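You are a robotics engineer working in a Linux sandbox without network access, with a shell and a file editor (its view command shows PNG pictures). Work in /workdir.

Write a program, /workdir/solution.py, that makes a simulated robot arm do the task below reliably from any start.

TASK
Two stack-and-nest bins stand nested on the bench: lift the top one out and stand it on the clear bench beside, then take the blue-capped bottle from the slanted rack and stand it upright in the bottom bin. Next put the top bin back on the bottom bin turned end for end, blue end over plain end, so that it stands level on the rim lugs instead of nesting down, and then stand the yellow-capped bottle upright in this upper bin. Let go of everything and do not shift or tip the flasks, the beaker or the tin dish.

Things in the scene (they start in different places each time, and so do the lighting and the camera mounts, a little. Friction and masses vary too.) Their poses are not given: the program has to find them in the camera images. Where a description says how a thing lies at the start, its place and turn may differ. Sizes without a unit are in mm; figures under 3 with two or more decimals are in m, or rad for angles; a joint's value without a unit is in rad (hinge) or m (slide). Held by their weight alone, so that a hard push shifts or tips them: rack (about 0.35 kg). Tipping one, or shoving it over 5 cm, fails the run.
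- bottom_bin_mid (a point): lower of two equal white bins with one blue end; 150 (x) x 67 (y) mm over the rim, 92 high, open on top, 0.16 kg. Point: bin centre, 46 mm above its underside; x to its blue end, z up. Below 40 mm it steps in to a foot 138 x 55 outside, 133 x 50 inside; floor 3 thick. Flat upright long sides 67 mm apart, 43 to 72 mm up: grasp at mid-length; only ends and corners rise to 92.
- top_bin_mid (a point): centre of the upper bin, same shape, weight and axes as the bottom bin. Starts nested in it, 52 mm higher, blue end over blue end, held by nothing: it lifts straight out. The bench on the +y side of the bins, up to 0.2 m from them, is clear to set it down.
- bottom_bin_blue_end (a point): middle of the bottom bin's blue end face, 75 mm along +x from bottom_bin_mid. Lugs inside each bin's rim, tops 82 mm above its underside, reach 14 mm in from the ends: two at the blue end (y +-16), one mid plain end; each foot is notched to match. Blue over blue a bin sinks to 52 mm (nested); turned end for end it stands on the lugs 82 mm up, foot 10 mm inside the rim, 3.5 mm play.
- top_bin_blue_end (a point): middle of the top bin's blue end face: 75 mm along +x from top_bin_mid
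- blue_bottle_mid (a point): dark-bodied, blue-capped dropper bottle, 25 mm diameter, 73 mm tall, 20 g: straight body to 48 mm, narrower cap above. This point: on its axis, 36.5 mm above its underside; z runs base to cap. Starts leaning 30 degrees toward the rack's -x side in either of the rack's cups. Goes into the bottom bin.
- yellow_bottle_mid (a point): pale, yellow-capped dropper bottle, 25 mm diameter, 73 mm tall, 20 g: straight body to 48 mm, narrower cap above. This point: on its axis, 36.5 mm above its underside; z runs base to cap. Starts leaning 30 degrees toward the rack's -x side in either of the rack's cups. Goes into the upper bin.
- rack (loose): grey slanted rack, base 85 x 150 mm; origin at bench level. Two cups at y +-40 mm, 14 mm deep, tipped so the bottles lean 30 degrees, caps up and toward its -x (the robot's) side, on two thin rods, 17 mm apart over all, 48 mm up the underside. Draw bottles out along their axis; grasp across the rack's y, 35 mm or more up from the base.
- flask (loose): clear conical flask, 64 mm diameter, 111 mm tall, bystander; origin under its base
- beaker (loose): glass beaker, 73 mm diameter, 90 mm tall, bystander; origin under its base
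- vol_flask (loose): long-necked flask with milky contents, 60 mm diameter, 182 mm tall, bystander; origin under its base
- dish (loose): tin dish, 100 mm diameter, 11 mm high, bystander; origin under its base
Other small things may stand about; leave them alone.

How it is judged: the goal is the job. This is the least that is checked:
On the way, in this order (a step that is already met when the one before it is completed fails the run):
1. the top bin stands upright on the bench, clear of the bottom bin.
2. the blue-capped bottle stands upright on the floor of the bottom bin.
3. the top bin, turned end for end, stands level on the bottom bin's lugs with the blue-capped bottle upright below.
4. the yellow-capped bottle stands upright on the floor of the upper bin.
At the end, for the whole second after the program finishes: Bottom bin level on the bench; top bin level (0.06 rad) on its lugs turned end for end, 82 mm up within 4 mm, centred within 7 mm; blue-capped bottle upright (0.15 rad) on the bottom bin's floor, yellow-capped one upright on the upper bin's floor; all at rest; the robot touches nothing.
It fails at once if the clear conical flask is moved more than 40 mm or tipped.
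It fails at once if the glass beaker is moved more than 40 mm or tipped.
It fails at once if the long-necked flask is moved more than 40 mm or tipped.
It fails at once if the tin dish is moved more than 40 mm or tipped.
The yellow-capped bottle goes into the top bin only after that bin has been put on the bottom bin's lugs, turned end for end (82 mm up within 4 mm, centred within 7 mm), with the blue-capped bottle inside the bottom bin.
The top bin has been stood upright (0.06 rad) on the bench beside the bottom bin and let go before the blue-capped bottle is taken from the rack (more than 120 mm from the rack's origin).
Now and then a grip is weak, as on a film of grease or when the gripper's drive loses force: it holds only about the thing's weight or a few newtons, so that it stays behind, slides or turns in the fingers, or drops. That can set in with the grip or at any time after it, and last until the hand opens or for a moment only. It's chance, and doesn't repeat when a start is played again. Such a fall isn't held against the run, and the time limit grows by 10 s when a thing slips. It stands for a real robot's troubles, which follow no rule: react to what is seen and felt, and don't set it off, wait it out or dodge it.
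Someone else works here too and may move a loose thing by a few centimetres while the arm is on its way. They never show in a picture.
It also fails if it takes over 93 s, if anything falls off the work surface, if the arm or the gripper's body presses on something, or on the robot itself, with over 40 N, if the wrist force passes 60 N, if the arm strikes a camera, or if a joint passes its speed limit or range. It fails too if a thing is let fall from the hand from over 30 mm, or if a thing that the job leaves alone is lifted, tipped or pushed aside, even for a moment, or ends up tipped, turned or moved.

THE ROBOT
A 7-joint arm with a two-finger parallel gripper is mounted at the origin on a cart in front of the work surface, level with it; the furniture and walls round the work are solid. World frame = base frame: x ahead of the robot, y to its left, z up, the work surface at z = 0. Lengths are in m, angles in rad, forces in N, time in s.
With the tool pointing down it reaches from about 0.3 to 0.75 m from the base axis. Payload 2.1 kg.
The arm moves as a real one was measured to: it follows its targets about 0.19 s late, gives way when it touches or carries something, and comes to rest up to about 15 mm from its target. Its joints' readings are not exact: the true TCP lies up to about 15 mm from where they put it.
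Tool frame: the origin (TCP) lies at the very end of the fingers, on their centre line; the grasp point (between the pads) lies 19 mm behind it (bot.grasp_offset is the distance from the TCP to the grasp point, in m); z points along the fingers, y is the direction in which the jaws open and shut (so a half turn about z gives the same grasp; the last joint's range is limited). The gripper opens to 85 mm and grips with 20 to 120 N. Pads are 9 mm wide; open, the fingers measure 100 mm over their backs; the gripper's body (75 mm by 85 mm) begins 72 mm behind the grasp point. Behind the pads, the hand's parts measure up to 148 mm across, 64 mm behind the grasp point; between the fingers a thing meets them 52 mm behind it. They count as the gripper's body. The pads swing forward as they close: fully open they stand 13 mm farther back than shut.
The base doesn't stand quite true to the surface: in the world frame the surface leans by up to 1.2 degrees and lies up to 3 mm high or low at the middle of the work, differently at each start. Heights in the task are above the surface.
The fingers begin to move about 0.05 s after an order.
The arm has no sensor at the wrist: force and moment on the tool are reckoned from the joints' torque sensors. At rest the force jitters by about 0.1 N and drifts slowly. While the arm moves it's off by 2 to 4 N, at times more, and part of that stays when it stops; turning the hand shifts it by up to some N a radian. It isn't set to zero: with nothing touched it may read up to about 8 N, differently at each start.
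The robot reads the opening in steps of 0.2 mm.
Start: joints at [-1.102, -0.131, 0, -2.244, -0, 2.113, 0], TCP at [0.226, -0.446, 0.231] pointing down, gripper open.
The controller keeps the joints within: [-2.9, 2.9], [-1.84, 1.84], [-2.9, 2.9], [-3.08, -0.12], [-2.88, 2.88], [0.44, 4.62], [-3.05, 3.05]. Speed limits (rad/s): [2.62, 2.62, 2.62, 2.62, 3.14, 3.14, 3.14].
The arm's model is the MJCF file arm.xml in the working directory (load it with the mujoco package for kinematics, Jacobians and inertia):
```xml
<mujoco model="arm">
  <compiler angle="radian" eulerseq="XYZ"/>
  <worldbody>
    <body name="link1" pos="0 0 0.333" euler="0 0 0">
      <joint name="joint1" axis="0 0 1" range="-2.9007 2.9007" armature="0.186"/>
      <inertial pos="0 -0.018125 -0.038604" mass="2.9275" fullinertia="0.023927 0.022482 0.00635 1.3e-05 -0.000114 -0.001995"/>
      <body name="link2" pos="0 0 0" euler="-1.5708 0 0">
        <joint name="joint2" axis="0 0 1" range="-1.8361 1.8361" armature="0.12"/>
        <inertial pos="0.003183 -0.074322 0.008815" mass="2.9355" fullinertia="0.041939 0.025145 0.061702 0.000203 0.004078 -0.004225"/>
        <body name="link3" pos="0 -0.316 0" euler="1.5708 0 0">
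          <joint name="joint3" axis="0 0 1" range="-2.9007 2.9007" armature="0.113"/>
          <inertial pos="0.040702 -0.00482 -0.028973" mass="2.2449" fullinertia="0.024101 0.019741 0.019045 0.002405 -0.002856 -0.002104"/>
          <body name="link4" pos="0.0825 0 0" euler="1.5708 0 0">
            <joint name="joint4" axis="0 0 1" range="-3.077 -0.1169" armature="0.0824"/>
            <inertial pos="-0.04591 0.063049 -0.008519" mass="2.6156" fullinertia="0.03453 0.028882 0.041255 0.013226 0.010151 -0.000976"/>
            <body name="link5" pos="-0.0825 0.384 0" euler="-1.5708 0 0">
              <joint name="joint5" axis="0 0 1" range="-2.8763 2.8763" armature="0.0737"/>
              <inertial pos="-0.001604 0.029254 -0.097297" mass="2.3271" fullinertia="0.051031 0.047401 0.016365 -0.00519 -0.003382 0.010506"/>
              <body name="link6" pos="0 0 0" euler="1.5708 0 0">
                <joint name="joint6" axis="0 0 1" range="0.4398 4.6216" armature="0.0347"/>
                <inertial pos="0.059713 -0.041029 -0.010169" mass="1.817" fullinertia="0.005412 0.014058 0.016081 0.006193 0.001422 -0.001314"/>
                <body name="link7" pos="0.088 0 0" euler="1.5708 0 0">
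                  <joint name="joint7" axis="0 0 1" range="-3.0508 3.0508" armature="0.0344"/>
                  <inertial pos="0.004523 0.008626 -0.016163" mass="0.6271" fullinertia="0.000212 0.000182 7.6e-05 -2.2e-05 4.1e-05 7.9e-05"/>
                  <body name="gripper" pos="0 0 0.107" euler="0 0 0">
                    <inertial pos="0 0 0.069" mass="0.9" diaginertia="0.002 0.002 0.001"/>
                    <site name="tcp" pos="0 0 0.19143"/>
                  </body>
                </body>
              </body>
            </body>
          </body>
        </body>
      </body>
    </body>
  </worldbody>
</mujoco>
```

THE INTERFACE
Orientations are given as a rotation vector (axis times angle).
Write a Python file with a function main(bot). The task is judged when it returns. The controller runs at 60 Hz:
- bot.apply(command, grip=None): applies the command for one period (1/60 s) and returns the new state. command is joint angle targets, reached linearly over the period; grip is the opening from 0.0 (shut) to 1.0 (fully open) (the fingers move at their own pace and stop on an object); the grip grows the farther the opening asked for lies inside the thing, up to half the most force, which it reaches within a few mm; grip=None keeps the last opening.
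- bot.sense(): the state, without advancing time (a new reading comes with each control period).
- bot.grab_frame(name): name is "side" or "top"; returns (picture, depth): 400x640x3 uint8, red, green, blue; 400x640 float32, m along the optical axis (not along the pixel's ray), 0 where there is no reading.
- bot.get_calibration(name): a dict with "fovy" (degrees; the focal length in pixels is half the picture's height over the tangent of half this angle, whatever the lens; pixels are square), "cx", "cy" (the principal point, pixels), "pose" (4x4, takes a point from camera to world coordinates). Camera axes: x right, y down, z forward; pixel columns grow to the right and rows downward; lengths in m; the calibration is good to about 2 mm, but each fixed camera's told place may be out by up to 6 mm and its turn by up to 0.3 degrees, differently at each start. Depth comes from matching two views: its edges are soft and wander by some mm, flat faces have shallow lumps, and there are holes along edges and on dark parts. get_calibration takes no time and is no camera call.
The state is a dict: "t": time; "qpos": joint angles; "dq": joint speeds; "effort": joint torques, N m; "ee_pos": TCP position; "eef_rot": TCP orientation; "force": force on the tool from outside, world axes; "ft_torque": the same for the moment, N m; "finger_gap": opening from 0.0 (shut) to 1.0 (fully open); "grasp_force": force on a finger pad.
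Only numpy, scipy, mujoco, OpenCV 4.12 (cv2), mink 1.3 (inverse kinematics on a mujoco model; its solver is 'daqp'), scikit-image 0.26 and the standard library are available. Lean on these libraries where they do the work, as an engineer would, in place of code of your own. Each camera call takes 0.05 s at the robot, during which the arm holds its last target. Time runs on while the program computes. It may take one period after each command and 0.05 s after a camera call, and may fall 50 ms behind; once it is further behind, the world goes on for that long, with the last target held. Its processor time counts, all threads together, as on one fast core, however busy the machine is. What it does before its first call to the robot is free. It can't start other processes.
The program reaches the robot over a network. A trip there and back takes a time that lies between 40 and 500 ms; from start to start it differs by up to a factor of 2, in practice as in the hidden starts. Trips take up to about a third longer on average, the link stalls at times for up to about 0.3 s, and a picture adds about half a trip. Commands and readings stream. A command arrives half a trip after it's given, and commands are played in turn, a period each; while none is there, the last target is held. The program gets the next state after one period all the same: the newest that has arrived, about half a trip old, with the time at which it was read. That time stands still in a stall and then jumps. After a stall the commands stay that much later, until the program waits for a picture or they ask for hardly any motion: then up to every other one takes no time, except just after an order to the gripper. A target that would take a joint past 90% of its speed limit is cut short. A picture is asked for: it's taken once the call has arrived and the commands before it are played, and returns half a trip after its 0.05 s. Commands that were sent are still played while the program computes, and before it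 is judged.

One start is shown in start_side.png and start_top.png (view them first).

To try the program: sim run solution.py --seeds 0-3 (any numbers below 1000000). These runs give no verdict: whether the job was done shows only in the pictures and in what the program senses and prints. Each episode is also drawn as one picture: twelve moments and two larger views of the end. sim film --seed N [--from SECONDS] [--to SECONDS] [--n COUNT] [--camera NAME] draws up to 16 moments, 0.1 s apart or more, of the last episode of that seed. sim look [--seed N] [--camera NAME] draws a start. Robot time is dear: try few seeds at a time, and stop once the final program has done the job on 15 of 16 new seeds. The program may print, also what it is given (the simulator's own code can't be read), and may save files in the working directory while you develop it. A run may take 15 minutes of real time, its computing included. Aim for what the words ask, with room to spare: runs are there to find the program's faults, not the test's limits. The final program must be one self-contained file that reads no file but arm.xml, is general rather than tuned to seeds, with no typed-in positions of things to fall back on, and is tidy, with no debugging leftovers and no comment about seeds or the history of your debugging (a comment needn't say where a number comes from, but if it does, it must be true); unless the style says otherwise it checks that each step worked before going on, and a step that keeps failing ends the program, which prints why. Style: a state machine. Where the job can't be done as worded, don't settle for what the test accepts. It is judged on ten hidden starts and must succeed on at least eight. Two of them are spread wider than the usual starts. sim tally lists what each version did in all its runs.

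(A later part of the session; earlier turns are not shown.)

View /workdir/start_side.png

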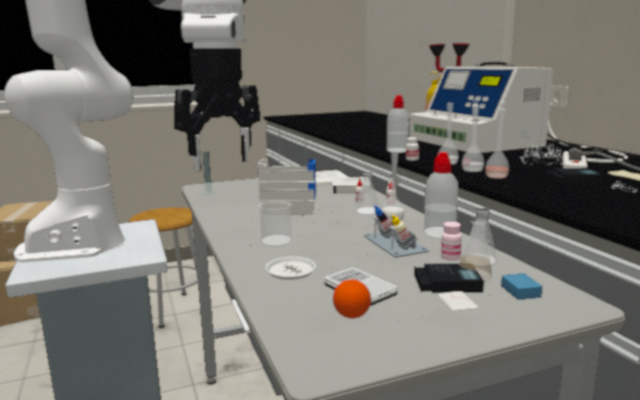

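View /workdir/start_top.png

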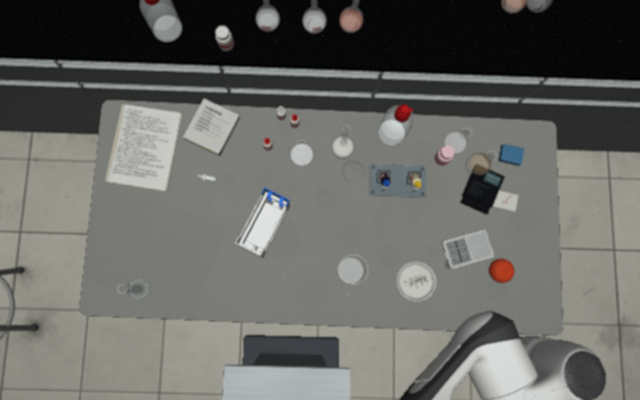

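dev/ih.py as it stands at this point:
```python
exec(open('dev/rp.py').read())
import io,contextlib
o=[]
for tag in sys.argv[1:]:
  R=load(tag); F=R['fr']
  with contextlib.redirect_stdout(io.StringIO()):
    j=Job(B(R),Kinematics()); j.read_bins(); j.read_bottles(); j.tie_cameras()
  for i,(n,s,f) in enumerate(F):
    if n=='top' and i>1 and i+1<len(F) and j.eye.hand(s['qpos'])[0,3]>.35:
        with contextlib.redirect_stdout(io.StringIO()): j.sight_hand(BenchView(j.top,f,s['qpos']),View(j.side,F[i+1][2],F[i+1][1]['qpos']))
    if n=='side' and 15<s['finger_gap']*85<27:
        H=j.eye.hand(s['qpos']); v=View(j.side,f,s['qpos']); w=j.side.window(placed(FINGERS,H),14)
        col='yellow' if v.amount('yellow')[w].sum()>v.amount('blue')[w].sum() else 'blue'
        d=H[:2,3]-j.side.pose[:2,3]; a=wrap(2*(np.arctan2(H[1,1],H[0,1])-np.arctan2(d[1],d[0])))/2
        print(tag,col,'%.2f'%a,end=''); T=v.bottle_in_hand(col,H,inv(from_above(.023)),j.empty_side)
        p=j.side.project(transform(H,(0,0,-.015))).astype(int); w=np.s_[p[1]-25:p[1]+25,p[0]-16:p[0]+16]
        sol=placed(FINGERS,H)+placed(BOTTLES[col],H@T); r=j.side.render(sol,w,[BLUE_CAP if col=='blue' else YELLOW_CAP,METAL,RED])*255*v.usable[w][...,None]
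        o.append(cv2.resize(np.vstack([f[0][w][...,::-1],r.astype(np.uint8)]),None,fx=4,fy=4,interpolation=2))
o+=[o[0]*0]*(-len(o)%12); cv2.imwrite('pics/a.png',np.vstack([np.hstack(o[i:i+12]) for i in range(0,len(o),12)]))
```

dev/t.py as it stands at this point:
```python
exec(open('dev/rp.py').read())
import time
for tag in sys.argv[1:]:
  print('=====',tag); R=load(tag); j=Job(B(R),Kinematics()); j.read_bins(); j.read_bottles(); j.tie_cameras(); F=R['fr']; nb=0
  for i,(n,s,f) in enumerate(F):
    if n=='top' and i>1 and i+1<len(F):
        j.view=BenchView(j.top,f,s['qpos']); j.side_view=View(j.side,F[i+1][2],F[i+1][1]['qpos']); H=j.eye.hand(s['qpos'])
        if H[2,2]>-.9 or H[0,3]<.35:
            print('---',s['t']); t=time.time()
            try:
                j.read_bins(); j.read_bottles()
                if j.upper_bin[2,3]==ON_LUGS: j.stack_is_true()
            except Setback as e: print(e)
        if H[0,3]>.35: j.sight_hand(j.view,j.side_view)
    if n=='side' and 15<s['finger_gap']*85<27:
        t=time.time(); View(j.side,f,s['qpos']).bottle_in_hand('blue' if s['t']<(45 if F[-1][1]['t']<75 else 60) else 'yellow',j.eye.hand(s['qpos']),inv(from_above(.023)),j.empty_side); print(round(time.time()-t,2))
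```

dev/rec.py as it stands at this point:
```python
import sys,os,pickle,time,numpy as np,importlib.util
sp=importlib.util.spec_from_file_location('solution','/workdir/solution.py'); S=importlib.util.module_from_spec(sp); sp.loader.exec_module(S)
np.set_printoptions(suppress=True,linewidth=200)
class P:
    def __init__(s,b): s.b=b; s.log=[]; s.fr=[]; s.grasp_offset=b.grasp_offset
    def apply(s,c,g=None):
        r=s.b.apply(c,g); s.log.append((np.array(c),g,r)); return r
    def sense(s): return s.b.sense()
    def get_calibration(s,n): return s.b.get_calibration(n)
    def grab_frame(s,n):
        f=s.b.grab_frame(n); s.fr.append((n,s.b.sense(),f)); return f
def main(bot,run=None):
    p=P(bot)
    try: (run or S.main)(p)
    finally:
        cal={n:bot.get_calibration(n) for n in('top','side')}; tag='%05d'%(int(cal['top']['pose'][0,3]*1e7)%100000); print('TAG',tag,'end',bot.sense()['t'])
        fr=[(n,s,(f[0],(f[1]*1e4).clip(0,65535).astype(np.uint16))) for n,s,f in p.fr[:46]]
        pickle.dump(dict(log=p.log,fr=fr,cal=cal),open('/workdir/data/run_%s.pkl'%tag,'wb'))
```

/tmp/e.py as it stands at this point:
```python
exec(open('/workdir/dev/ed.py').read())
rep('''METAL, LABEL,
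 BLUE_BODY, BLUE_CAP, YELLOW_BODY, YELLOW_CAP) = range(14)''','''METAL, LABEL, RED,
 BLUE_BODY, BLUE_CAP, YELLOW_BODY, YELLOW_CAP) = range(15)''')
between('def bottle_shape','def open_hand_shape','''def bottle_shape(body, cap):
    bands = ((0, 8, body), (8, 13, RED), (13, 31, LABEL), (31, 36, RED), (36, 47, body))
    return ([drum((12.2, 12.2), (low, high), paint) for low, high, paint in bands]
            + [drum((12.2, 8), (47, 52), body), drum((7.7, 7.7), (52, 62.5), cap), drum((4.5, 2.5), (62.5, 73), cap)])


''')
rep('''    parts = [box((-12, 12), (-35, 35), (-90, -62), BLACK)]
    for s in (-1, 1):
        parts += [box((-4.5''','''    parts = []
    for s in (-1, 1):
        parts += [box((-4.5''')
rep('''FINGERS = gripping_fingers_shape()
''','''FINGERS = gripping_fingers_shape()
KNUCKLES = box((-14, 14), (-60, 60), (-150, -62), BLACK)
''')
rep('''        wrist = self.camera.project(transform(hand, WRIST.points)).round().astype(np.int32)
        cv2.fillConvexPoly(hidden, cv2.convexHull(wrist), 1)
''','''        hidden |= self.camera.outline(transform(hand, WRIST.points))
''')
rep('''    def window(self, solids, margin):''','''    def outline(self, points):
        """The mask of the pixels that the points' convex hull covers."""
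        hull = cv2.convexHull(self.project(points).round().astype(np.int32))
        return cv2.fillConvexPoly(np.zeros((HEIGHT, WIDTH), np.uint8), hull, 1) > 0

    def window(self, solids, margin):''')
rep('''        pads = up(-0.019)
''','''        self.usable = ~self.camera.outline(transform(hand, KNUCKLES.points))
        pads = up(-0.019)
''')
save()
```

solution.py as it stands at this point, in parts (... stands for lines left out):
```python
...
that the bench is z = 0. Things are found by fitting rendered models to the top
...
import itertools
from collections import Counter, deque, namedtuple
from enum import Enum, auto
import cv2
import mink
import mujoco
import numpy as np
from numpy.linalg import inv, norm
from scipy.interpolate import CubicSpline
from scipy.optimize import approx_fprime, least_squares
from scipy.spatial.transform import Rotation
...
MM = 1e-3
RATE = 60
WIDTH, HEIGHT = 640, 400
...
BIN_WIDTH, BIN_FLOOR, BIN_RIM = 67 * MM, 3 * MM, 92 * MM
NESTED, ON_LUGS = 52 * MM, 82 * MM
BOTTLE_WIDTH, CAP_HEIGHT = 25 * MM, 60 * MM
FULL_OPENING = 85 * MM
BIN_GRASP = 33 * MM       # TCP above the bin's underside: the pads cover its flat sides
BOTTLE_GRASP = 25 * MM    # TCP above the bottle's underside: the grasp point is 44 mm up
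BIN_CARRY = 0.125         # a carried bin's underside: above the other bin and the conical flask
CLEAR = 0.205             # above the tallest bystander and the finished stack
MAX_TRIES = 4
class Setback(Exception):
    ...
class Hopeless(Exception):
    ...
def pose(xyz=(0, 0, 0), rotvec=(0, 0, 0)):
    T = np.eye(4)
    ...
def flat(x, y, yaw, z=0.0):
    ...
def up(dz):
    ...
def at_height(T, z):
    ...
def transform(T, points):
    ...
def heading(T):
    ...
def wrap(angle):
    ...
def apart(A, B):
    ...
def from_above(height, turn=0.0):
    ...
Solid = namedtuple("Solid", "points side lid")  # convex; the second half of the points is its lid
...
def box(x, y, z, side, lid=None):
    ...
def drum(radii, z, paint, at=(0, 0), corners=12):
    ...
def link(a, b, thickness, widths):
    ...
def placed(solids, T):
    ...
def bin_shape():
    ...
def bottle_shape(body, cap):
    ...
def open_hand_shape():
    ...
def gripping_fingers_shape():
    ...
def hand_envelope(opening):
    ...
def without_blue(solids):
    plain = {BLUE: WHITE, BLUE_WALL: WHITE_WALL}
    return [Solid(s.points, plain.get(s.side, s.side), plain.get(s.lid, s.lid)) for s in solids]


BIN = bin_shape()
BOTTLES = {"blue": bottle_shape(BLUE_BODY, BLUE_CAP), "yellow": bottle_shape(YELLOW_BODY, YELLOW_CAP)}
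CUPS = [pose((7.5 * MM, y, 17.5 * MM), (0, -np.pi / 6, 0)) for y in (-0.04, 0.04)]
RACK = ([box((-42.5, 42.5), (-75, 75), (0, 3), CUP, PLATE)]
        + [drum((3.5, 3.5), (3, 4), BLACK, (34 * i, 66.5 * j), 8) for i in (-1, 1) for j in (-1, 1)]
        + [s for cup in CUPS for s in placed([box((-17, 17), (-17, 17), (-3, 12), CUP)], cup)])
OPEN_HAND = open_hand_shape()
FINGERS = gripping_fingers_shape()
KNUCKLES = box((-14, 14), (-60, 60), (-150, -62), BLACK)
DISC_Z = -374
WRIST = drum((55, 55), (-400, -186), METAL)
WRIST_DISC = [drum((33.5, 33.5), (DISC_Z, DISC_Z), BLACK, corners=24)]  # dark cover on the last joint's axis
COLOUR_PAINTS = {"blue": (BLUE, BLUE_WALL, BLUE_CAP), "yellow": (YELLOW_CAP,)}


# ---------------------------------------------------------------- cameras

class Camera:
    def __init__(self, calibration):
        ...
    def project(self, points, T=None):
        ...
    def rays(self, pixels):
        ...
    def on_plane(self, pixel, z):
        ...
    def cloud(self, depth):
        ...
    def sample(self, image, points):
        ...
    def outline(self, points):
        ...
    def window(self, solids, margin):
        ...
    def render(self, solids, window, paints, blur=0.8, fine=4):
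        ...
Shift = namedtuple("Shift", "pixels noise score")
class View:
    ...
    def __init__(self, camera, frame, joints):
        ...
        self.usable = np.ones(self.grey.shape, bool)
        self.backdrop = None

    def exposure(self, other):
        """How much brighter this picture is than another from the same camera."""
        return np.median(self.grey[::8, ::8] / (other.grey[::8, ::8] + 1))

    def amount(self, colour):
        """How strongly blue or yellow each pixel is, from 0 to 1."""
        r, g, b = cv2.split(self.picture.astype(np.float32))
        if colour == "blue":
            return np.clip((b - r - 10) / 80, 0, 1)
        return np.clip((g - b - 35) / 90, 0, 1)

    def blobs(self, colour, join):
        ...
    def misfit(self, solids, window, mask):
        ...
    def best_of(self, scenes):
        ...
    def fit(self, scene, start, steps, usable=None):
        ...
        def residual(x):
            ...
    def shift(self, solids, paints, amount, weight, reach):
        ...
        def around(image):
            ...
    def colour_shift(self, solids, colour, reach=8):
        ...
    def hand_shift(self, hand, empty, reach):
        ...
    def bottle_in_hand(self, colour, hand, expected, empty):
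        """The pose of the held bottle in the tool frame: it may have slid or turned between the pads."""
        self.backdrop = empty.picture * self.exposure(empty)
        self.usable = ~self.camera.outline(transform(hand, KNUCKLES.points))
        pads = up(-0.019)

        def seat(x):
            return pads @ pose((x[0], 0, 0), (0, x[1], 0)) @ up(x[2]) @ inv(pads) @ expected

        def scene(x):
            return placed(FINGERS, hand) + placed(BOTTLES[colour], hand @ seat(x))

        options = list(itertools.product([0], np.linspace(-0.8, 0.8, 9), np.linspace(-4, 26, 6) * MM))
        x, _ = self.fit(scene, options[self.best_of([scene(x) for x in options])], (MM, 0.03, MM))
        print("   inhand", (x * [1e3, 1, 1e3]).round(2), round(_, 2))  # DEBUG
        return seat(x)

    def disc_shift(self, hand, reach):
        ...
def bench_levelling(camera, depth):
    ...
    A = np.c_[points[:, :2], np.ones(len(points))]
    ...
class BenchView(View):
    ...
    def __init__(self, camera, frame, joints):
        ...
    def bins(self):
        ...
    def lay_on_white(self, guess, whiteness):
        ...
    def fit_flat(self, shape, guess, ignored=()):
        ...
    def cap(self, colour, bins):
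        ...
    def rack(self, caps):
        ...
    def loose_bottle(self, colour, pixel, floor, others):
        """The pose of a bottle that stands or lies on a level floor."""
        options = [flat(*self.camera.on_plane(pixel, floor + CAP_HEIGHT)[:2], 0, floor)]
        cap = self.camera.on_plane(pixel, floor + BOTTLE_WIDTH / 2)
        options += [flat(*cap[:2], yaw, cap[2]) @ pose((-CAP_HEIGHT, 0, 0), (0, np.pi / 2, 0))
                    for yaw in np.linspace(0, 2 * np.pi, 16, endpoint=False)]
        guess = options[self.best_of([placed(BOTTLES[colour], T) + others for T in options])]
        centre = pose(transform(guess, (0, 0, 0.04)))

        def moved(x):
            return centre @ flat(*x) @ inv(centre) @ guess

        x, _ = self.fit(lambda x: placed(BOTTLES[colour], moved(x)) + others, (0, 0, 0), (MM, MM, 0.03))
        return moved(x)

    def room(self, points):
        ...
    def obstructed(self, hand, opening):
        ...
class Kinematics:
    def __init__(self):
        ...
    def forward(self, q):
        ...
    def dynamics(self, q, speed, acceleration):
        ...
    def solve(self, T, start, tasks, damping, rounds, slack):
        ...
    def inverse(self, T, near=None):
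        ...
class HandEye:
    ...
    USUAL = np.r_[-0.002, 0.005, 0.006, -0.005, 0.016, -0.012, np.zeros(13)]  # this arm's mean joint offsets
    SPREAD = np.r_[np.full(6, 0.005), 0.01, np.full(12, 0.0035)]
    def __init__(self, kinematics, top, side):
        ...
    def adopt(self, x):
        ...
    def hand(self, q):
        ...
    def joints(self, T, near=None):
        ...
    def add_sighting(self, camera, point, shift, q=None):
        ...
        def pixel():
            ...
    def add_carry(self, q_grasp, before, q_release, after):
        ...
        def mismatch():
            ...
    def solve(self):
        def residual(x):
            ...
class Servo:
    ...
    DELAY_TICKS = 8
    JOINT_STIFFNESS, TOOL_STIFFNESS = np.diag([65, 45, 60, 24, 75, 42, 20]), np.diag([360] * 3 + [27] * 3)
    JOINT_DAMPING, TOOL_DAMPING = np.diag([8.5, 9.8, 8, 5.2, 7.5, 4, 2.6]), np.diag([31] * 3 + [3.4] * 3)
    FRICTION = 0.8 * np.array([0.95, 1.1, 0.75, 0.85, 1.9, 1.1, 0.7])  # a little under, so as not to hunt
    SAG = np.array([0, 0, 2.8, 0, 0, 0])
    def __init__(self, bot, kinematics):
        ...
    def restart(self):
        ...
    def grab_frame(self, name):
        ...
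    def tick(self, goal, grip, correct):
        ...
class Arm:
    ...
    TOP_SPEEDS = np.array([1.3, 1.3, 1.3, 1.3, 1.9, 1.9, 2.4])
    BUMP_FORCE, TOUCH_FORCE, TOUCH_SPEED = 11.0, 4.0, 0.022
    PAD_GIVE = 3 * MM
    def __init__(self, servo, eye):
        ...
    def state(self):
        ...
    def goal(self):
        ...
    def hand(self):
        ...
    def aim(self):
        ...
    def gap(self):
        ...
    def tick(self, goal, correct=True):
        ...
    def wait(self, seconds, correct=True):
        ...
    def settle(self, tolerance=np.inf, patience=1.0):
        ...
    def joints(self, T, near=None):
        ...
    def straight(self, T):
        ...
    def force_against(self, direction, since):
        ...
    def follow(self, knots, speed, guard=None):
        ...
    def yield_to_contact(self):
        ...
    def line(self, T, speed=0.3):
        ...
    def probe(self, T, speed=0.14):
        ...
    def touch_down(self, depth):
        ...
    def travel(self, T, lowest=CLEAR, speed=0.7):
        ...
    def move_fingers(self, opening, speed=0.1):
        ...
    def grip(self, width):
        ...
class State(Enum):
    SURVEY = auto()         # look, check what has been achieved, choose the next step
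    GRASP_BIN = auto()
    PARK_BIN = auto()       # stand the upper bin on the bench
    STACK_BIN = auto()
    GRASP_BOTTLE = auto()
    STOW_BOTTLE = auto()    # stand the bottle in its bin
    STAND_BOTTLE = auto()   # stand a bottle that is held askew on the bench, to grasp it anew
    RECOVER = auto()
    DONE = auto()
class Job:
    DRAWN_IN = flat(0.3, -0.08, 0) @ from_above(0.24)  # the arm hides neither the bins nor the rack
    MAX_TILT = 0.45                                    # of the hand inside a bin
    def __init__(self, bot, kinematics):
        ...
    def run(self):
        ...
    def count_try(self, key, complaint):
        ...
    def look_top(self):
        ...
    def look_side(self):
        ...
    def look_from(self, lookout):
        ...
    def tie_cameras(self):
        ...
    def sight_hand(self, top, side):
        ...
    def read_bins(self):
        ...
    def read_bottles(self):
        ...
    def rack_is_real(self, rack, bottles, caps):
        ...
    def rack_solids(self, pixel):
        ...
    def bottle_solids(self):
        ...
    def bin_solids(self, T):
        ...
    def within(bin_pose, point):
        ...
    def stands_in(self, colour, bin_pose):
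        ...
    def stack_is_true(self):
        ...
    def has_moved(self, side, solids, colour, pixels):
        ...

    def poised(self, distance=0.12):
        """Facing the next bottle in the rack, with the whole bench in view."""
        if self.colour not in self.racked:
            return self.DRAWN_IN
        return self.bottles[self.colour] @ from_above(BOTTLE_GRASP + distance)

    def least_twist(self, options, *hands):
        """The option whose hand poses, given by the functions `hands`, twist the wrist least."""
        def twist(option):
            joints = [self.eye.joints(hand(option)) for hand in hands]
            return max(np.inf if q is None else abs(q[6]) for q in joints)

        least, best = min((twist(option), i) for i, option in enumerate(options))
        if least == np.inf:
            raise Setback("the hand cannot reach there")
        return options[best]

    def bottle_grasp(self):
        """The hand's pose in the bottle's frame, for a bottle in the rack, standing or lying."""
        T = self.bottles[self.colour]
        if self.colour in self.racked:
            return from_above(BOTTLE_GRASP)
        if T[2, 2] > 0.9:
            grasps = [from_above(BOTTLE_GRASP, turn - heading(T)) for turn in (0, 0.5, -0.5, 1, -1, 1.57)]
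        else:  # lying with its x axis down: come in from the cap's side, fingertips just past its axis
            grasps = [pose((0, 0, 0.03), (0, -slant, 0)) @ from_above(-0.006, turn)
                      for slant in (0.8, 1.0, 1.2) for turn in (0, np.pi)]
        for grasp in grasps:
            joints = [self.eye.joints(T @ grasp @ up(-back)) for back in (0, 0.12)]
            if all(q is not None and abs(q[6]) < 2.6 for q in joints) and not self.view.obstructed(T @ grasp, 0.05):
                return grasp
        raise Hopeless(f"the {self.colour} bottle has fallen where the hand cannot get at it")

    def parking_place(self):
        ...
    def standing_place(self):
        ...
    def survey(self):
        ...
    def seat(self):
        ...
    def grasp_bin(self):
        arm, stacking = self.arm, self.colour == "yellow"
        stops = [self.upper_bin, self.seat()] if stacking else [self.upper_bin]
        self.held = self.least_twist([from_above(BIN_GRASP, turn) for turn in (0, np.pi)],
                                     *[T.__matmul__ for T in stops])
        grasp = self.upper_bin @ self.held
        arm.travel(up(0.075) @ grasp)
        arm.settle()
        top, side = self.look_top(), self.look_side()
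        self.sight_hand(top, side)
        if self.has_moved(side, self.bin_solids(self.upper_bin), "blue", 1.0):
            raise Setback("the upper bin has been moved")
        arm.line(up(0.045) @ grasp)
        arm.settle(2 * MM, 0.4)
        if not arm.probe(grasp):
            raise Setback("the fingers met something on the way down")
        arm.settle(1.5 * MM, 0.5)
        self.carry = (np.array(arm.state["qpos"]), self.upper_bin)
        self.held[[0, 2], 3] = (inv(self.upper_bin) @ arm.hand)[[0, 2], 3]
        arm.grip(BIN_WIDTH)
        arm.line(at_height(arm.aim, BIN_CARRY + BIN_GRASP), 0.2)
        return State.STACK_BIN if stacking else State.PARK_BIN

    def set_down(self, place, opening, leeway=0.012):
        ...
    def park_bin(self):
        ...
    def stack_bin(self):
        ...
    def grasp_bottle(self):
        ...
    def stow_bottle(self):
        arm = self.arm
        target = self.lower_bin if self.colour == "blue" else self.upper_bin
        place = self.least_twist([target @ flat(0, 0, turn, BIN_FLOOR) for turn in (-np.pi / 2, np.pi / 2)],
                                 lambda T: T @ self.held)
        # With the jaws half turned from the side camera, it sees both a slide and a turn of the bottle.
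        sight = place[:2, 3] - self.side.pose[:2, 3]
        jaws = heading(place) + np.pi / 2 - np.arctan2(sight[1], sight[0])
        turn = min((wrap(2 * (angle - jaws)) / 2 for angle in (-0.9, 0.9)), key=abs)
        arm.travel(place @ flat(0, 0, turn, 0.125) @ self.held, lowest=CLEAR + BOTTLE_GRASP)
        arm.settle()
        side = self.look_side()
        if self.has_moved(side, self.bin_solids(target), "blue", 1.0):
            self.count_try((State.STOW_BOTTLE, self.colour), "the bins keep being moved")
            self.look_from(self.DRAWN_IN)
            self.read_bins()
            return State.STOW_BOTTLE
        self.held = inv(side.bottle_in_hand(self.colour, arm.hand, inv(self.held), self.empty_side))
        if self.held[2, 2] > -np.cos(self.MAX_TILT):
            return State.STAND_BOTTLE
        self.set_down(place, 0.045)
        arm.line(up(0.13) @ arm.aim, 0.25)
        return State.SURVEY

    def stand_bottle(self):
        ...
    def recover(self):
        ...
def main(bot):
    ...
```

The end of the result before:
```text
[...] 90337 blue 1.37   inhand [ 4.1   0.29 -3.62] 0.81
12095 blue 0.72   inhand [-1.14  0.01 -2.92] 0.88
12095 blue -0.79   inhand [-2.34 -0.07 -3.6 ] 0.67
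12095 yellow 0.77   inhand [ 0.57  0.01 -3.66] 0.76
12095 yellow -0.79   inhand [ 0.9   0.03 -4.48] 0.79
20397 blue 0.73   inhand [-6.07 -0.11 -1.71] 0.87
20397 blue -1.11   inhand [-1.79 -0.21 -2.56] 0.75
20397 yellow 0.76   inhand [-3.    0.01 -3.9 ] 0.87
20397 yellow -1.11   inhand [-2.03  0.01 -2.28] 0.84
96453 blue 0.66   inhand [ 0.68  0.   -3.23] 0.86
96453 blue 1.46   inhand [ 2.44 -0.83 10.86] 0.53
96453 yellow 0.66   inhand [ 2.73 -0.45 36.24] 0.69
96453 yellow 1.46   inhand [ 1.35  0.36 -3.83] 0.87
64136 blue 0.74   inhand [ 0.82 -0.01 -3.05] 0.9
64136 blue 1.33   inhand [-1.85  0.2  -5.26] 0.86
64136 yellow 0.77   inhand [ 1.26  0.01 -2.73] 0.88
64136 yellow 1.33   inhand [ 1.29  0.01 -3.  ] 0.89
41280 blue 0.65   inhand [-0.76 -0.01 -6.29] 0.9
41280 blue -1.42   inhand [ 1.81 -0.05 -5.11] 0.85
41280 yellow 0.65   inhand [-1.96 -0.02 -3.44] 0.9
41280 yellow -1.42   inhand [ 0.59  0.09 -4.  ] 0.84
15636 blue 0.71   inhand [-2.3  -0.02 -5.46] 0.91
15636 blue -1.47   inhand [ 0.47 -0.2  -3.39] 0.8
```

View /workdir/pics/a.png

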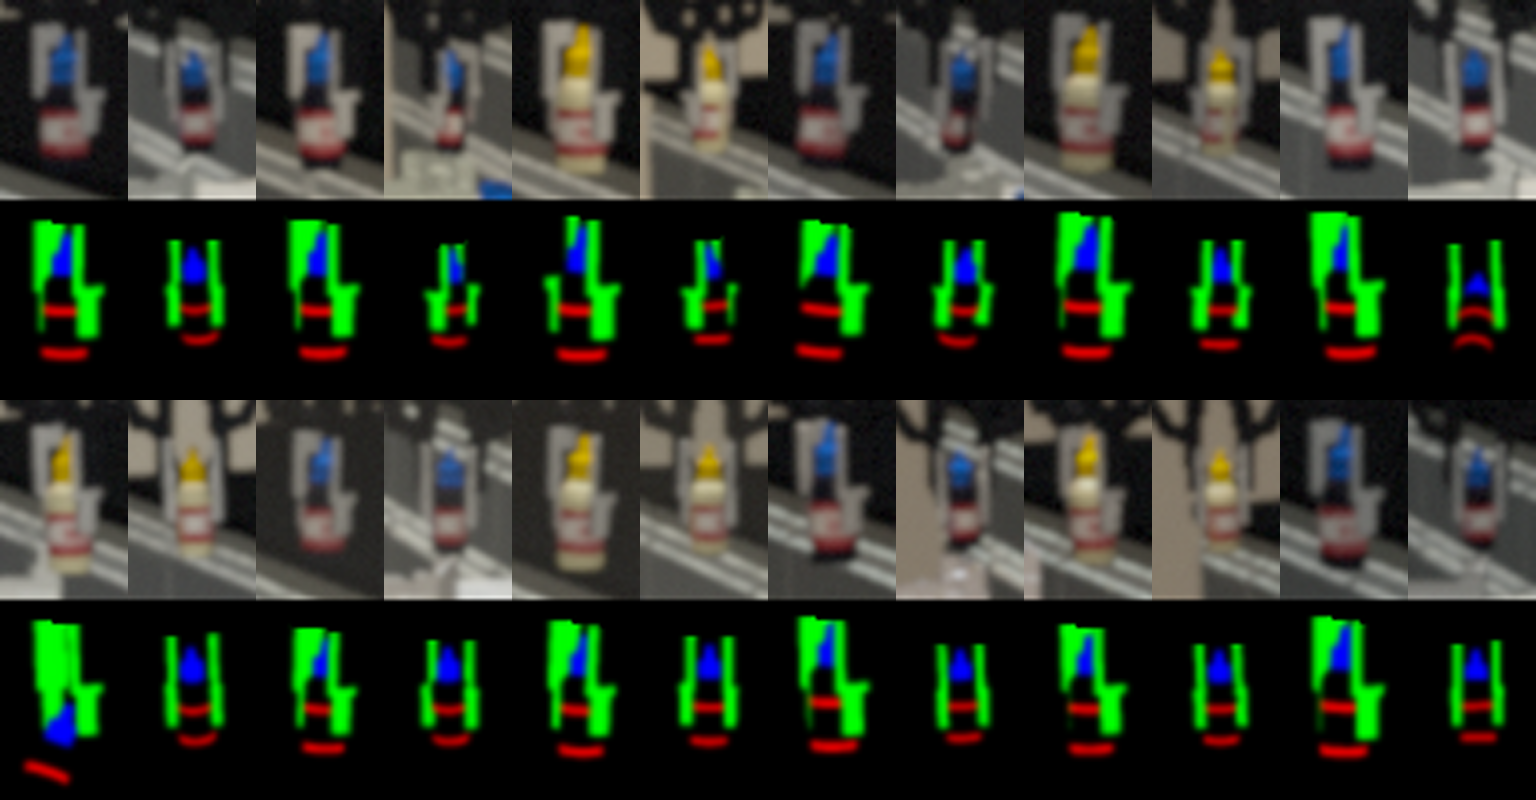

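```bash
cd /workdir && cat > /tmp/e.py <<'EOF'
exec(open('/workdir/dev/ed.py').read())
rep('''"yellow": (YELLOW_CAP,)}''','''"yellow": (YELLOW_CAP,), "red": (RED,)}''')
between('    def amount(self','    def blobs','''    def amount(self, colour, window=np.s_[:, :]):
        """How strongly blue, yellow or red each pixel is, from 0 to 1."""
        r, g, b = cv2.split(self.picture[window].astype(np.float32))
        if colour == "blue":
            return np.clip((b - r - 10) / 80, 0, 1)
        if colour == "yellow":
            return np.clip((g - b - 35) / 90, 0, 1)
        return np.clip((r - g - np.abs(g - b) - 5) / 35, 0, 1)

    def colour_match(self, solids, colour):
        """The number of pixels that have the colour where the solids have it, and the number there should be."""
        window = self.camera.window(solids, 2)
        cover = self.camera.render(solids, window, COLOUR_PAINTS[colour]).sum(-1)
        return np.sum(cover * self.amount(colour, window)), np.sum(cover ** 2)

''')
between('        options = list(itertools.product([0], np.linspace(-0.8','        print("   inhand','''        def agreement(x):
            return sum(2 * seen - due for seen, due in (self.colour_match(scene(x), c) for c in (colour, "red")))

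        options = itertools.product([0], np.linspace(-0.8, 0.8, 9), np.linspace(-4, 26, 7) * MM)
        x, _ = self.fit(scene, max(options, key=agreement), (MM, 0.03, MM))
''')
between('        options = [flat(*self.camera.on_plane(pixel, floor + CAP_HEIGHT)','        guess = options[self.best_of([placed(BOTTLES[colour], T) + others','''        cap = self.camera.on_plane(pixel, floor + BOTTLE_WIDTH / 2)
        lying = [flat(*cap[:2], yaw, cap[2]) @ pose((-CAP_HEIGHT, 0, 0), (0, np.pi / 2, 0))
                 for yaw in np.linspace(0, 2 * np.pi, 24, endpoint=False)]
        print("   red", max(np.divide(*self.colour_match(placed(LOWER_BAND, T), "red")) for T in lying))  # DEBUG
        options = [flat(*self.camera.on_plane(pixel, floor + CAP_HEIGHT)[:2], 0, floor)]
        options += [T for T in lying if np.divide(*self.colour_match(placed(LOWER_BAND, T), "red")) > 0.1]
''')
rep('''CUPS = [pose''','''LOWER_BAND = [drum((12.2, 12.2), (8, 13), RED)]  # of a bottle's label: far from the cap only if the bottle lies
CUPS = [pose''')
save()
EOF
python /tmp/e.py; python dev/ih.py 90337 12095 20397 96453 64136 41280 15636;  python dev/t.py 41280 96453 | grep -e red -e bottles | sed -e 's/array//g; s/, dtype=float32//g; s/np.float64//g'
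```

```text
90337 blue 0.76   inhand [-1.8  -0.02 -3.21] 0.9
90337 blue 1.37   inhand [ 4.24  0.32 -3.46] 0.8
12095 blue 0.72   inhand [-1.14  0.01 -2.92] 0.88
12095 blue -0.79   inhand [-2.17 -0.05 -3.67] 0.67
12095 yellow 0.77   inhand [ 0.57  0.01 -3.66] 0.76
12095 yellow -0.79   inhand [ 0.9   0.03 -4.48] 0.79
20397 blue 0.73   inhand [-5.96 -0.1  -1.74] 0.86
20397 blue -1.11   inhand [-1.79 -0.21 -2.56] 0.75
20397 yellow 0.76   inhand [-3.04  0.01 -3.9 ] 0.87
20397 yellow -1.11   inhand [-2.41  0.05 -1.81] 0.84
96453 blue 0.66   inhand [ 0.68  0.   -3.23] 0.86
96453 blue 1.46   inhand [-1.56 -0.34 -1.3 ] 0.68
96453 yellow 0.66   inhand [-3.78 -0.11 -0.05] 0.87
96453 yellow 1.46   inhand [ 7.28  0.36 -3.1 ] 0.87
64136 blue 0.74   inhand [ 0.82 -0.01 -3.05] 0.9
64136 blue 1.33   inhand [-1.85  0.2  -5.26] 0.86
64136 yellow 0.77   inhand [ 1.26  0.01 -2.73] 0.88
64136 yellow 1.33   inhand [ 1.58  0.01 -2.98] 0.89
41280 blue 0.65   inhand [-0.76 -0.01 -6.29] 0.9
41280 blue -1.42   inhand [ 1.81 -0.05 -5.11] 0.85
41280 yellow 0.65   inhand [-1.96 -0.02 -3.44] 0.9
41280 yellow -1.42   inhand [ 0.98  0.16 -4.51] 0.84
15636 blue 0.71   inhand [-2.3  -0.02 -5.46] 0.91
15636 blue -1.47   inhand [-1.95  0.15 -5.56] 0.81
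   bottles {'blue': (([ 0.5442, -0.2613,  0.0175]), ([-0.48,  0.13,  0.87])), 'yellow': (([ 0.5658, -0.1843,  0.0175]), ([-0.48,  0.13,  0.87]))}
   bottles {'blue': (([ 0.5442, -0.2613,  0.0175]), ([-0.48,  0.13,  0.87])), 'yellow': (([ 0.5658, -0.1843,  0.0175]), ([-0.48,  0.13,  0.87]))}
   bottles {'blue': (([ 0.5442, -0.2613,  0.0175]), ([-0.48,  0.13,  0.87])), 'yellow': (([ 0.5657, -0.1842,  0.0175]), ([-0.48,  0.13,  0.87]))}
   red 0.0
   bottles {'blue': (([0.5026, 0.1728, 0.003 ]), ([0., 0., 1.])), 'yellow': (([ 0.5656, -0.1846,  0.0175]), ([-0.48,  0.14,  0.87]))}
   bottles {'yellow': (([ 0.5656, -0.1845,  0.0175]), ([-0.48,  0.14,  0.87]))}
   bottles {'yellow': (([ 0.5655, -0.1845,  0.0175]), ([-0.48,  0.14,  0.87]))}
   red 0.0
   bottles {'yellow': (([0.5049, 0.1739, 0.085 ]), ([0., 0., 1.]))}
   red 0.0
   bottles {'yellow': (([0.5051, 0.1741, 0.085 ]), ([0., 0., 1.]))}
   red 0.0
   bottles {'yellow': (([0.505 , 0.1741, 0.085 ]), ([0., 0., 1.]))}
   red 0.0
   bottles {'yellow': (([0.5049, 0.1741, 0.085 ]), ([0., 0., 1.]))}
   bottles {'blue': (([ 0.5239, -0.3054,  0.0175]), ([-0.47,  0.18,  0.87])), 'yellow': (([ 0.5521, -0.2305,  0.0175]), ([-0.47,  0.18,  0.87]))}
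   bottles {'blue': (([ 0.5241, -0.3054,  0.0175]), ([-0.47,  0.18,  0.87])), 'yellow': (([ 0.5523, -0.2305,  0.0175]), ([-0.47,  0.18,  0.87]))}
   bottles {'blue': (([ 0.5241, -0.3054,  0.0175]), ([-0.47,  0.18,  0.87])), 'yellow': (([ 0.5522, -0.2305,  0.0175]), ([-0.47,  0.18,  0.87]))}
   red 0.0
   bottles {'blue': (([0.5079, 0.065 , 0.003 ]), ([0., 0., 1.])), 'yellow': (([ 0.5521, -0.2307,  0.0175]), ([-0.47,  0.18,  0.87]))}
   bottles {'yellow': (([ 0.552 , -0.2307,  0.0175]), ([-0.47,  0.18,  0.87]))}
   red 0.0
   bottles {'yellow': (([0.5091, 0.0641, 0.085 ]), ([0., 0., 1.]))}
```

```bash
cd /workdir && cat > /tmp/e.py <<'EOF'
exec(open('/workdir/dev/ed.py').read())
between('    def least_twist','    def bottle_grasp','''    def least_twist(self, options, hands):
        """The option whose hand poses, listed by hands(option), twist the wrist least."""
        def twist(option):
            return max(np.inf if q is None else abs(q[6]) for q in map(self.eye.joints, hands(option)))

        least, best = min((twist(option), i) for i, option in enumerate(options))
        if least == np.inf:
            raise Setback("the hand cannot reach there")
        return options[best]

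''')
rep('''*[T.__matmul__ for T in stops])''','''lambda held: [T @ held for T in stops])''')
rep('''lambda T: T @ self.held)''','''lambda T: [T @ self.held])''')
rep("for angle in (-0.9, 0.9)","for angle in (-0.8, 0.8)")
save()
EOF
python /tmp/e.py; cat > dev/show.sh <<'EOF'
sed -e 's/array//g; s/, dtype=float32//g; s/np.float64//g' "$1" | cut -c1-220
EOF
sim run dev/rec.py --seeds 7,8 > out.txt 2>&1; sh dev/show.sh out.txt
```

```text
seed 7: ran (60.15 s, 1.75 s of it while the program computed)
  peaks (forces smoothed over 0.04 s; joint_speed as a share of its limit): {'wrist_N': 8.3, 'joint_speed': 0.67}
  printed:
       bin [0.5244 0.1762 0.052 ] -0.367 0.94
       rack [ 0.5968 -0.2357] -0.02 0.86
       bottles {'blue': (([ 0.6051, -0.1959,  0.0175]), ([-0.5 ,  0.01,  0.87])), 'yellow': (([ 0.6035, -0.2758,  0.0175]), ([-0.5 ,  0.01,  0.87]))}
       sight [0.58979434 0.15114676 0.122     ] (([-0.97,  1.51]), ([0.38, 0.52]))
       sight [ 0.57350164 -0.27522836  0.06946152] (([-2.15,  1.56]), ([0.59, 0.79]))
       sight [ 0.57511924 -0.19524471  0.06946152] (([-1.6 ,  1.09]), ([0.56, 0.7 ]))
       cal [ 0.  0.  0.  0.  0.  0.  0. -1.  1.  1. -1. -0.  1.  1. -1. -1.  2. -0. -0.] 0.6
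      0.2 s  SURVEY
       settle 13 [-0.9 -3.5 -1.1]
       bin [0.5248 0.176  0.052 ] -0.366 0.95
       rack [ 0.5968 -0.2357] -0.02 0.86
       bottles {'blue': (([ 0.6051, -0.1959,  0.0175]), ([-0.5 ,  0.01,  0.87])), 'yellow': (([ 0.6035, -0.2759,  0.0175]), ([-0.5 ,  0.01,  0.87]))}
       sight hand -0.374 (([-0.  ,  2.43]), ([0.32, 0.31]))
       sight hand -0.12 (([-1.52, -2.28]), ([0.28, 0.33]))
       cal [-1. -3. -1.  1. -0.  0. -0. -0. -0.  3. -0.  1.  2.  3.  1.  0.  1.  1.  0.] 0.6
       sight hand -0.09 (([-0.33,  0.39]), ([0.36, 0.29]))
       cal [-0. -2. -0.  1. -0. -1. -0. -1. -0.  4. -0.  1.  2.  3.  1.  0.  0.  1. -1.] 0.7
      2.1 s  GRASP_BIN
       settle 16 [2.6 1.7 1.5]
       sight hand -0.374 (([1.61, 1.68]), ([0.3, 0.3]))
       sight hand -0.12 (([0.12, 0.27]), ([0.29, 0.57]))
       cal [-0. -8.  1. -4.  0.  0. -0. -2. -1.  1. -1.  1.  4.  2.  1.  4.  2.  1. -2.] 1.4
       moved [-0.06  0.99] [-0.05  1.  ]
       settle 11 [-1.4 -1.1 -1.1]
       settle 12 [-0.2 -1.1 -0.8]
       grip 64.7 67.0
      7.1 s  PARK_BIN
       park [-0.06   0.185 -0.   ] 0.042 0.084
       settle 11 [-0.2 -0.  -0.8]
       down [-0.1 -1.2  1.7]
     13.9 s  SURVEY
       settle 18 [ 0.1  0.9 -1.6]
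       bin [0.4656 0.3596 0.    ] 2.777 0.92
       bin [0.5246 0.176  0.    ] -0.364 0.94
       rack [ 0.5968 -0.2357] -0.02 0.85
       bottles {'blue': (([ 0.6051, -0.1959,  0.0175]), ([-0.5 ,  0.01,  0.87])), 'yellow': (([ 0.6035, -0.2758,  0.0175]), ([-0.5 ,  0.01,  0.87]))}
       carry [-1.1 -2.4 -3.6]
       sight hand -0.374 (([-0.26, -0.02]), ([0.32, 0.29]))
       sight hand -0.12 (([-0.31,  0.14]), ([0.35, 0.46]))
       cal [ 1. -8. -1. -7. -1.  1. -2. -1. -2.  2. -2. -1.  4.  1.  2.  4.  2.  1. -2.] 1.7
       sight hand -0.09 (([-0.44,  0.2 ]), ([0.66, 0.36]))
       cal [ 1. -7. -1. -8. -1.  1. -2. -1. -2.  2. -3. -1.  4.  1.  2.  5.  2.  1. -2.] 1.7
     16.7 s  GRASP_BOTTLE
       settle 30 [-0.3 -0.1 -0.8]
       moved [0.22 0.25] [0.22 0.25]
       settle 36 [0.1 0.6 0.2]
       grip 21.2 59.0
     21.5 s  STOW_BOTTLE
       settle 9 [-1.2  1.   0.1]
       moved [0.26 0.49] [0.26 0.49]
       inhand [-0.05  0.02 -1.45] 0.65
       settle 9 [ 1.1 -0.1  0.7]
       down [ 1.6 -1.7 -2.3]
     28.8 s  SURVEY
       settle 10 [ 1.9 -0.2  4.2]
       bin [0.4656 0.3596 0.    ] 2.776 0.92
       bin [0.5245 0.176  0.    ] -0.366 0.92
       red 0.0
       rack [ 0.5967 -0.2367] -0.025 0.71
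       bottles {'blue': (([0.5245, 0.1744, 0.003 ]), ([0., 0., 1.])), 'yellow': (([ 0.6032, -0.2769,  0.0175]), ([-0.5 ,  0.01,  0.87]))}
     30.7 s  GRASP_BIN
       settle 9 [ 0.1 -2.6  0.9]
       sight hand -0.374 (([0.55, 0.18]), ([0.35, 0.31]))
       sight hand -0.12 (([-0.27, -0.39]), ([0.41, 1.27]))
       cal [ 1. -7. -0. -8. -1.  2. -2. -1. -2.  2. -3. -1.  4.  1.  2.  6.  2.  1. -2.] 2.0
       moved [0.24 1.16] [0.24 1.16]
       settle 12 [ 1.  -0.2 -0.9]
       settle 12 [-0.3 -0.9 -0.9]
       grip 64.5 67.9
     36.8 s  STACK_BIN
       settle 18 [ 0.7 -1.9 -1.8]
       moved [0.27 0.63] [0.28 0.63]
       slid [0.11 1.34]
       settle 64 [-0.2 -0.7 -0.3]
       seat [-0.7 -0.4  0.2]
     42.3 s  SURVEY
       settle 24 [-0.9  0.2 -1.6]
       bin [0.5251 0.1767 0.082 ] 2.775 0.92
       rack [ 0.5967 -0.2366] -0.026 0.71
       bottles {'yellow': (([ 0.6032, -0.2768,  0.0175]), ([-0.5 ,  0.01,  0.87]))}
       sight hand -0.374 (([-0.38,  0.24]), ([0.34, 0.29]))
       sight hand -0.12 (([-0.85, -0.98]), ([0.4 , 0.53]))
       cal [ 2. -8. -1. -9. -0.  3. -2. -1. -2.  2. -3. -1.  5.  1.  4.  5.  2.  1. -2.] 1.9
       sight hand -0.09 (([-3.54, -0.29]), ([1.23, 0.39]))
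       cal [  1.  -8.  -1. -10.   0.   2.  -2.  -1.  -2.   2.  -3.  -0.   5.   1.   4.   5.   2.   1.  -2.] 2.8
       stack [([0.15, 0.46]), ([0.07, 1.23])]
     44.9 s  GRASP_BOTTLE
       settle 33 [-0.3 -0.3 -0.4]
       moved [0.09 0.56] [0.08 0.58]
       settle 34 [0.2 0.6 0.5]
       grip 21.2 58.8
     49.8 s  STOW_BOTTLE
       settle 10 [2.1 2.3 1.3]
       moved [0.07 1.23] [0.07 1.23]
       inhand [-0.02  0.   -1.65] 0.79
       settle 9 [0.3 0.3 0.9]
       down [ 0.6 -0.4 -2.9]
     56.4 s  SURVEY
       settle 13 [ 2.1 -0.   3.9]
       bin [0.525  0.1767 0.082 ] 2.774 0.9
       red 0.0
       bottles {'yellow': (([0.526 , 0.1775, 0.085 ]), ([0., 0., 1.]))}
       stack [([0.19, 0.48]), ([0.06, 1.21])]
    Done: both bottles stand in the restacked bins.
    TAG 61586 end 58.7167
seed 8: ran (93.95 s, 2.54 s of it while the program computed)
  peaks (forces smoothed over 0.04 s; joint_speed as a share of its limit): {'wrist_N': 7.57, 'joint_speed': 0.63}
  printed:
       bin [0.5442 0.109  0.052 ] 0.098 0.95
       rack [ 0.5502 -0.2098] -0.119 0.9
       bottles {'blue': (([ 0.5624, -0.1709,  0.0175]), ([-0.5 ,  0.06,  0.87])), 'yellow': (([ 0.5529, -0.2504,  0.0175]), ([-0.5 ,  0.06,  0.87]))}
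       sight [0.61387931 0.11580177 0.122     ] None
       sight [ 0.53260596 -0.16736948  0.06946152] (([1.18, 2.61]), ([0.68, 0.8 ]))
       sight [ 0.52307801 -0.24680006  0.06946152] (([1.12, 2.53]), ([0.57, 0.69]))
       cal [ 0.  0.  0.  0.  0.  0.  0.  1. -0.  2.  0.  1.  0. -1. -2.  0.  2. -1. -0.] 0.2
      0.3 s  SURVEY
       settle 11 [ 0.1 -0.5 -0. ]
       bin [0.5443 0.109  0.052 ] 0.099 0.95
       rack [ 0.5502 -0.2098] -0.118 0.9
       bottles {'blue': (([ 0.5624, -0.1709,  0.0175]), ([-0.5 ,  0.06,  0.87])), 'yellow': (([ 0.5529, -0.2504,  0.0175]), ([-0.5 ,  0.06,  0.87]))}
       sight hand -0.374 (([3.16, 0.08]), ([0.28, 0.32]))
       sight hand -0.12 (([ 0.66, -1.63]), ([0.3 , 0.36]))
       cal [-1. -0. -2.  2.  0. -1. -0. -2.  1.  4.  1. -1.  1. -1. -1.  1.  1. -1.  0.] 0.4
       sight hand -0.09 (([ 0.1, -0.4]), ([0.35, 0.3 ]))
       cal [-1. -1. -2.  3.  1.  0. -0. -2.  1.  3.  0. -0.  1. -1. -1.  1.  1. -2.  1.] 0.3
      2.6 s  GRASP_BIN
       settle 14 [2.6 2.3 1.8]
       sight hand -0.374 (([0.61, 0.64]), ([0.3 , 0.34]))
       sight hand -0.12 (([-0.24,  0.41]), ([0.32, 0.63]))
       cal [-1. -2. -1.  2.  2.  2. -0. -2.  1.  2.  0. -0.  1. -2. -1.  3.  2. -1.  0.] 0.7
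       moved [0.45 0.87] [0.46 0.87]
       settle 12 [-1.7  0.2 -1.1]
       settle 13 [-0.5 -0.1 -0.7]
       grip 64.5 67.0
      7.8 s  PARK_BIN
       park [-0.04   0.125 -0.   ] 0.037 0.061
       settle 23 [-1.3 -1.  -1.2]
       down [-0.3  0.3  1.2]
     14.3 s  SURVEY
       settle 15 [-0.3 -0.3 -2.9]
       bin [0.5439 0.1089 0.    ] 0.095 0.96
       bin [0.5001 0.2313 0.    ] -3.046 0.91
       rack [ 0.5502 -0.2098] -0.119 0.89
       bottles {'blue': (([ 0.5624, -0.1709,  0.0175]), ([-0.5 ,  0.06,  0.87])), 'yellow': (([ 0.5529, -0.2504,  0.0175]), ([-0.5 ,  0.06,  0.87]))}
       carry [ 4.6 -2.  -0.6]
       sight hand -0.374 (([-0.06, -0.34]), ([0.32, 0.32]))
       sight hand -0.12 (([ 0.02, -0.25]), ([0.35, 0.43]))
       cal [-1. -1. -1. -0.  1. -0.  1. -1.  1.  3.  0. -3.  1. -2. -0.  3.  1. -2. -0.] 1.5
       sight hand -0.09 (([-0.41, -0.09]), ([0.41, 0.35]))
       cal [-1. -2. -1. -0.  1. -1.  1. -1.  1.  3.  0. -2.  1. -2. -0.  3.  2. -2. -0.] 1.6
     16.7 s  GRASP_BOTTLE
       settle 18 [ 0.3  1.  -2.4]
       moved [0.24 0.61] [0.22 0.6 ]
       settle 22 [0.7 0.1 0.4]
       grip 21.1 59.5
     21.3 s  STOW_BOTTLE
       settle 9 [1.5 0.9 1.2]
       moved None None
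       inhand [-1.77 -0.04 -0.44] 0.74
       settle 9 [-0.4 -1.2  0.1]
       down [-1.1 -0.6 -5.4]
     29.2 s  SURVEY
       settle 13 [1.5 0.2 4.3]
       bin [0.5439 0.1088 0.    ] 0.096 0.95
       bin [0.5001 0.2314 0.    ] -3.046 0.91
       red 0.0
       rack [ 0.5494 -0.2097] -0.114 0.77
       bottles {'blue': (([0.5419, 0.1079, 0.003 ]), ([0., 0., 1.])), 'yellow': (([ 0.5523, -0.2503,  0.0175]), ([-0.5 ,  0.06,  0.87]))}
     31.1 s  GRASP_BIN
       settle 10 [-0.1 -1.1  0.4]
       sight hand -0.374 (([ 0.79, -0.04]), ([0.31, 0.32]))
       sight hand -0.12 (([ 0.08, -0.49]), ([0.31, 0.57]))
       cal [-1. -3. -0. -2.  3. -1.  0. -1.  1.  2. -0. -2.  1. -2. -1.  4.  1. -2. -0.] 1.5
       moved None None
       settle 12 [-0.1  0.9 -0.7]
       settle 13 [-0.6 -0.1 -1. ]
       grip 64.5 69.5
     37.0 s  STACK_BIN
       settle 25 [ 0.4  1.5 -0.8]
       moved None None
       slid None
     38.5 s  setback: the bin has shifted in the fingers
     38.5 s  RECOVER
     39.1 s  PARK_BIN
       settle 22 [-0.1 -2.8 -2.1]
       down [-0.3 -0.1  3.4]
     44.1 s  SURVEY
       settle 9 [ 1.9 -0.6  3.6]
       bin [0.5439 0.1088 0.    ] 0.096 0.95
       bin [0.4998 0.2314 0.    ] -3.037 0.92
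       red 0.0
       rack [ 0.5494 -0.2096] -0.114 0.77
       bottles {'blue': (([0.5406, 0.1075, 0.003 ]), ([0., 0., 1.])), 'yellow': (([ 0.5523, -0.2502,  0.0175]), ([-0.5 ,  0.06,  0.87]))}
     46.1 s  GRASP_BIN
       settle 27 [-0.5  0.9  0.5]
       sight hand -0.374 (([-0.05,  0.14]), ([0.32, 0.32]))
       sight hand -0.12 (([ 0.08, -0.36]), ([0.31, 0.56]))
       cal [-1. -3. -0. -2.  2. -1.  0. -1.  1.  2. -0. -2.  2. -2. -1.  4.  1. -2. -0.] 1.4
       moved None None
       settle 12 [ 0.2  0.2 -1. ]
       settle 12 [-0.3 -0.2 -0.9]
       grip 64.5 69.3
     52.3 s  STACK_BIN
       settle 25 [ 0.6  1.3 -0.8]
       moved None None
       slid None
     53.7 s  setback: the bin has shifted in the fingers
     53.7 s  RECOVER
     54.3 s  PARK_BIN
       settle 9 [-0.1 -1.4 -1. ]
       down [-0.9  1.1  0.8]
     59.4 s  SURVEY
       settle 14 [ 2.2 -0.9  3.8]
       bin [0.5439 0.1088 0.    ] 0.095 0.95
       bin [0.5007 0.2305 0.    ] -3.042 0.92
       red 0.0
       rack [ 0.5495 -0.2097] -0.115 0.76
       bottles {'blue': (([0.5406, 0.1075, 0.003 ]), ([0., 0., 1.])), 'yellow': (([ 0.5523, -0.2503,  0.0175]), ([-0.5 ,  0.06,  0.87]))}
     61.5 s  GRASP_BIN
       settle 14 [ 0.1 -1.4  0.5]
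       sight hand -0.374 (([ 0.2, -0.1]), ([0.32, 0.33]))
       sight hand -0.12 (([-0.01, -0.34]), ([0.31, 0.58]))
       cal [-1. -4. -0. -2.  3. -1.  0. -1.  1.  2. -0. -2.  2. -2. -1.  4.  0. -2. -1.] 1.4
       moved None None
       settle 12 [-0.1  0.7 -0.8]
       settle 18 [-0.5  0.1 -1. ]
       grip 64.5 69.1
     67.6 s  STACK_BIN
       settle 18 [ 0.9 -0.2 -1. ]
       moved None None
       slid None
     69.0 s  setback: the bin has shifted in the fingers
     69.0 s  RECOVER
     69.6 s  PARK_BIN
       settle 17 [-0.8 -1.6 -2.4]
       down [-0.2 -0.1  0.8]
     74.6 s  SURVEY
       settle 12 [ 2.1 -0.6  3.8]
       bin [0.5439 0.1088 0.    ] 0.095 0.95
       bin [0.5008 0.2307 0.    ] -3.043 0.91
       red 0.0
       rack [ 0.5495 -0.2097] -0.114 0.77
       bottles {'blue': (([0.5406, 0.1075, 0.003 ]), ([0., 0., 1.])), 'yellow': (([ 0.5524, -0.2503,  0.0175]), ([-0.5 ,  0.06,  0.87]))}
     76.8 s  GRASP_BIN
       settle 27 [-0.6  0.9  0.4]
       sight hand -0.374 (([-0.1 ,  0.12]), ([0.31, 0.32]))
       sight hand -0.12 (([-0.14, -0.24]), ([0.31, 0.58]))
       cal [-1. -4. -0. -2.  3. -1.  0. -1.  1.  2. -0. -2.  2. -2. -2.  4.  0. -2. -1.] 1.4
       moved None None
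       settle 12 [ 0.1  0.3 -1. ]
       settle 12 [-0.4 -0.2 -0.9]
       grip 64.5 69.2
     83.0 s  STACK_BIN
       settle 24 [ 0.5  1.3 -0.8]
       moved None None
       slid None
     84.4 s  setback: the bin has shifted in the fingers
     84.4 s  RECOVER
     85.0 s  PARK_BIN
       settle 9 [-0.9 -1.5 -2.2]
       down [-0.1  0.1  0.8]
     89.9 s  SURVEY
       settle 14 [ 2.1 -0.6  3.9]
       bin [0.5439 0.1088 0.    ] 0.095 0.95
       bin [0.5008 0.2306 0.    ] -3.045 0.92
       red 0.0
       rack [ 0.5495 -0.2097] -0.114 0.77
       bottles {'blue': (([0.5406, 0.1075, 0.003 ]), ([0., 0., 1.])), 'yellow': (([ 0.5524, -0.2503,  0.0175]), ([-0.5 ,  0.06,  0.87]))}
    Stopped: GRASP_BIN has been tried again and again without getting on.
    TAG 35901 end 92.4
seed 7 drawn, picture: /workdir/pics/film_17_7.png
seed 8 drawn, picture: /workdir/pics/film_17_8.png
2 run
```

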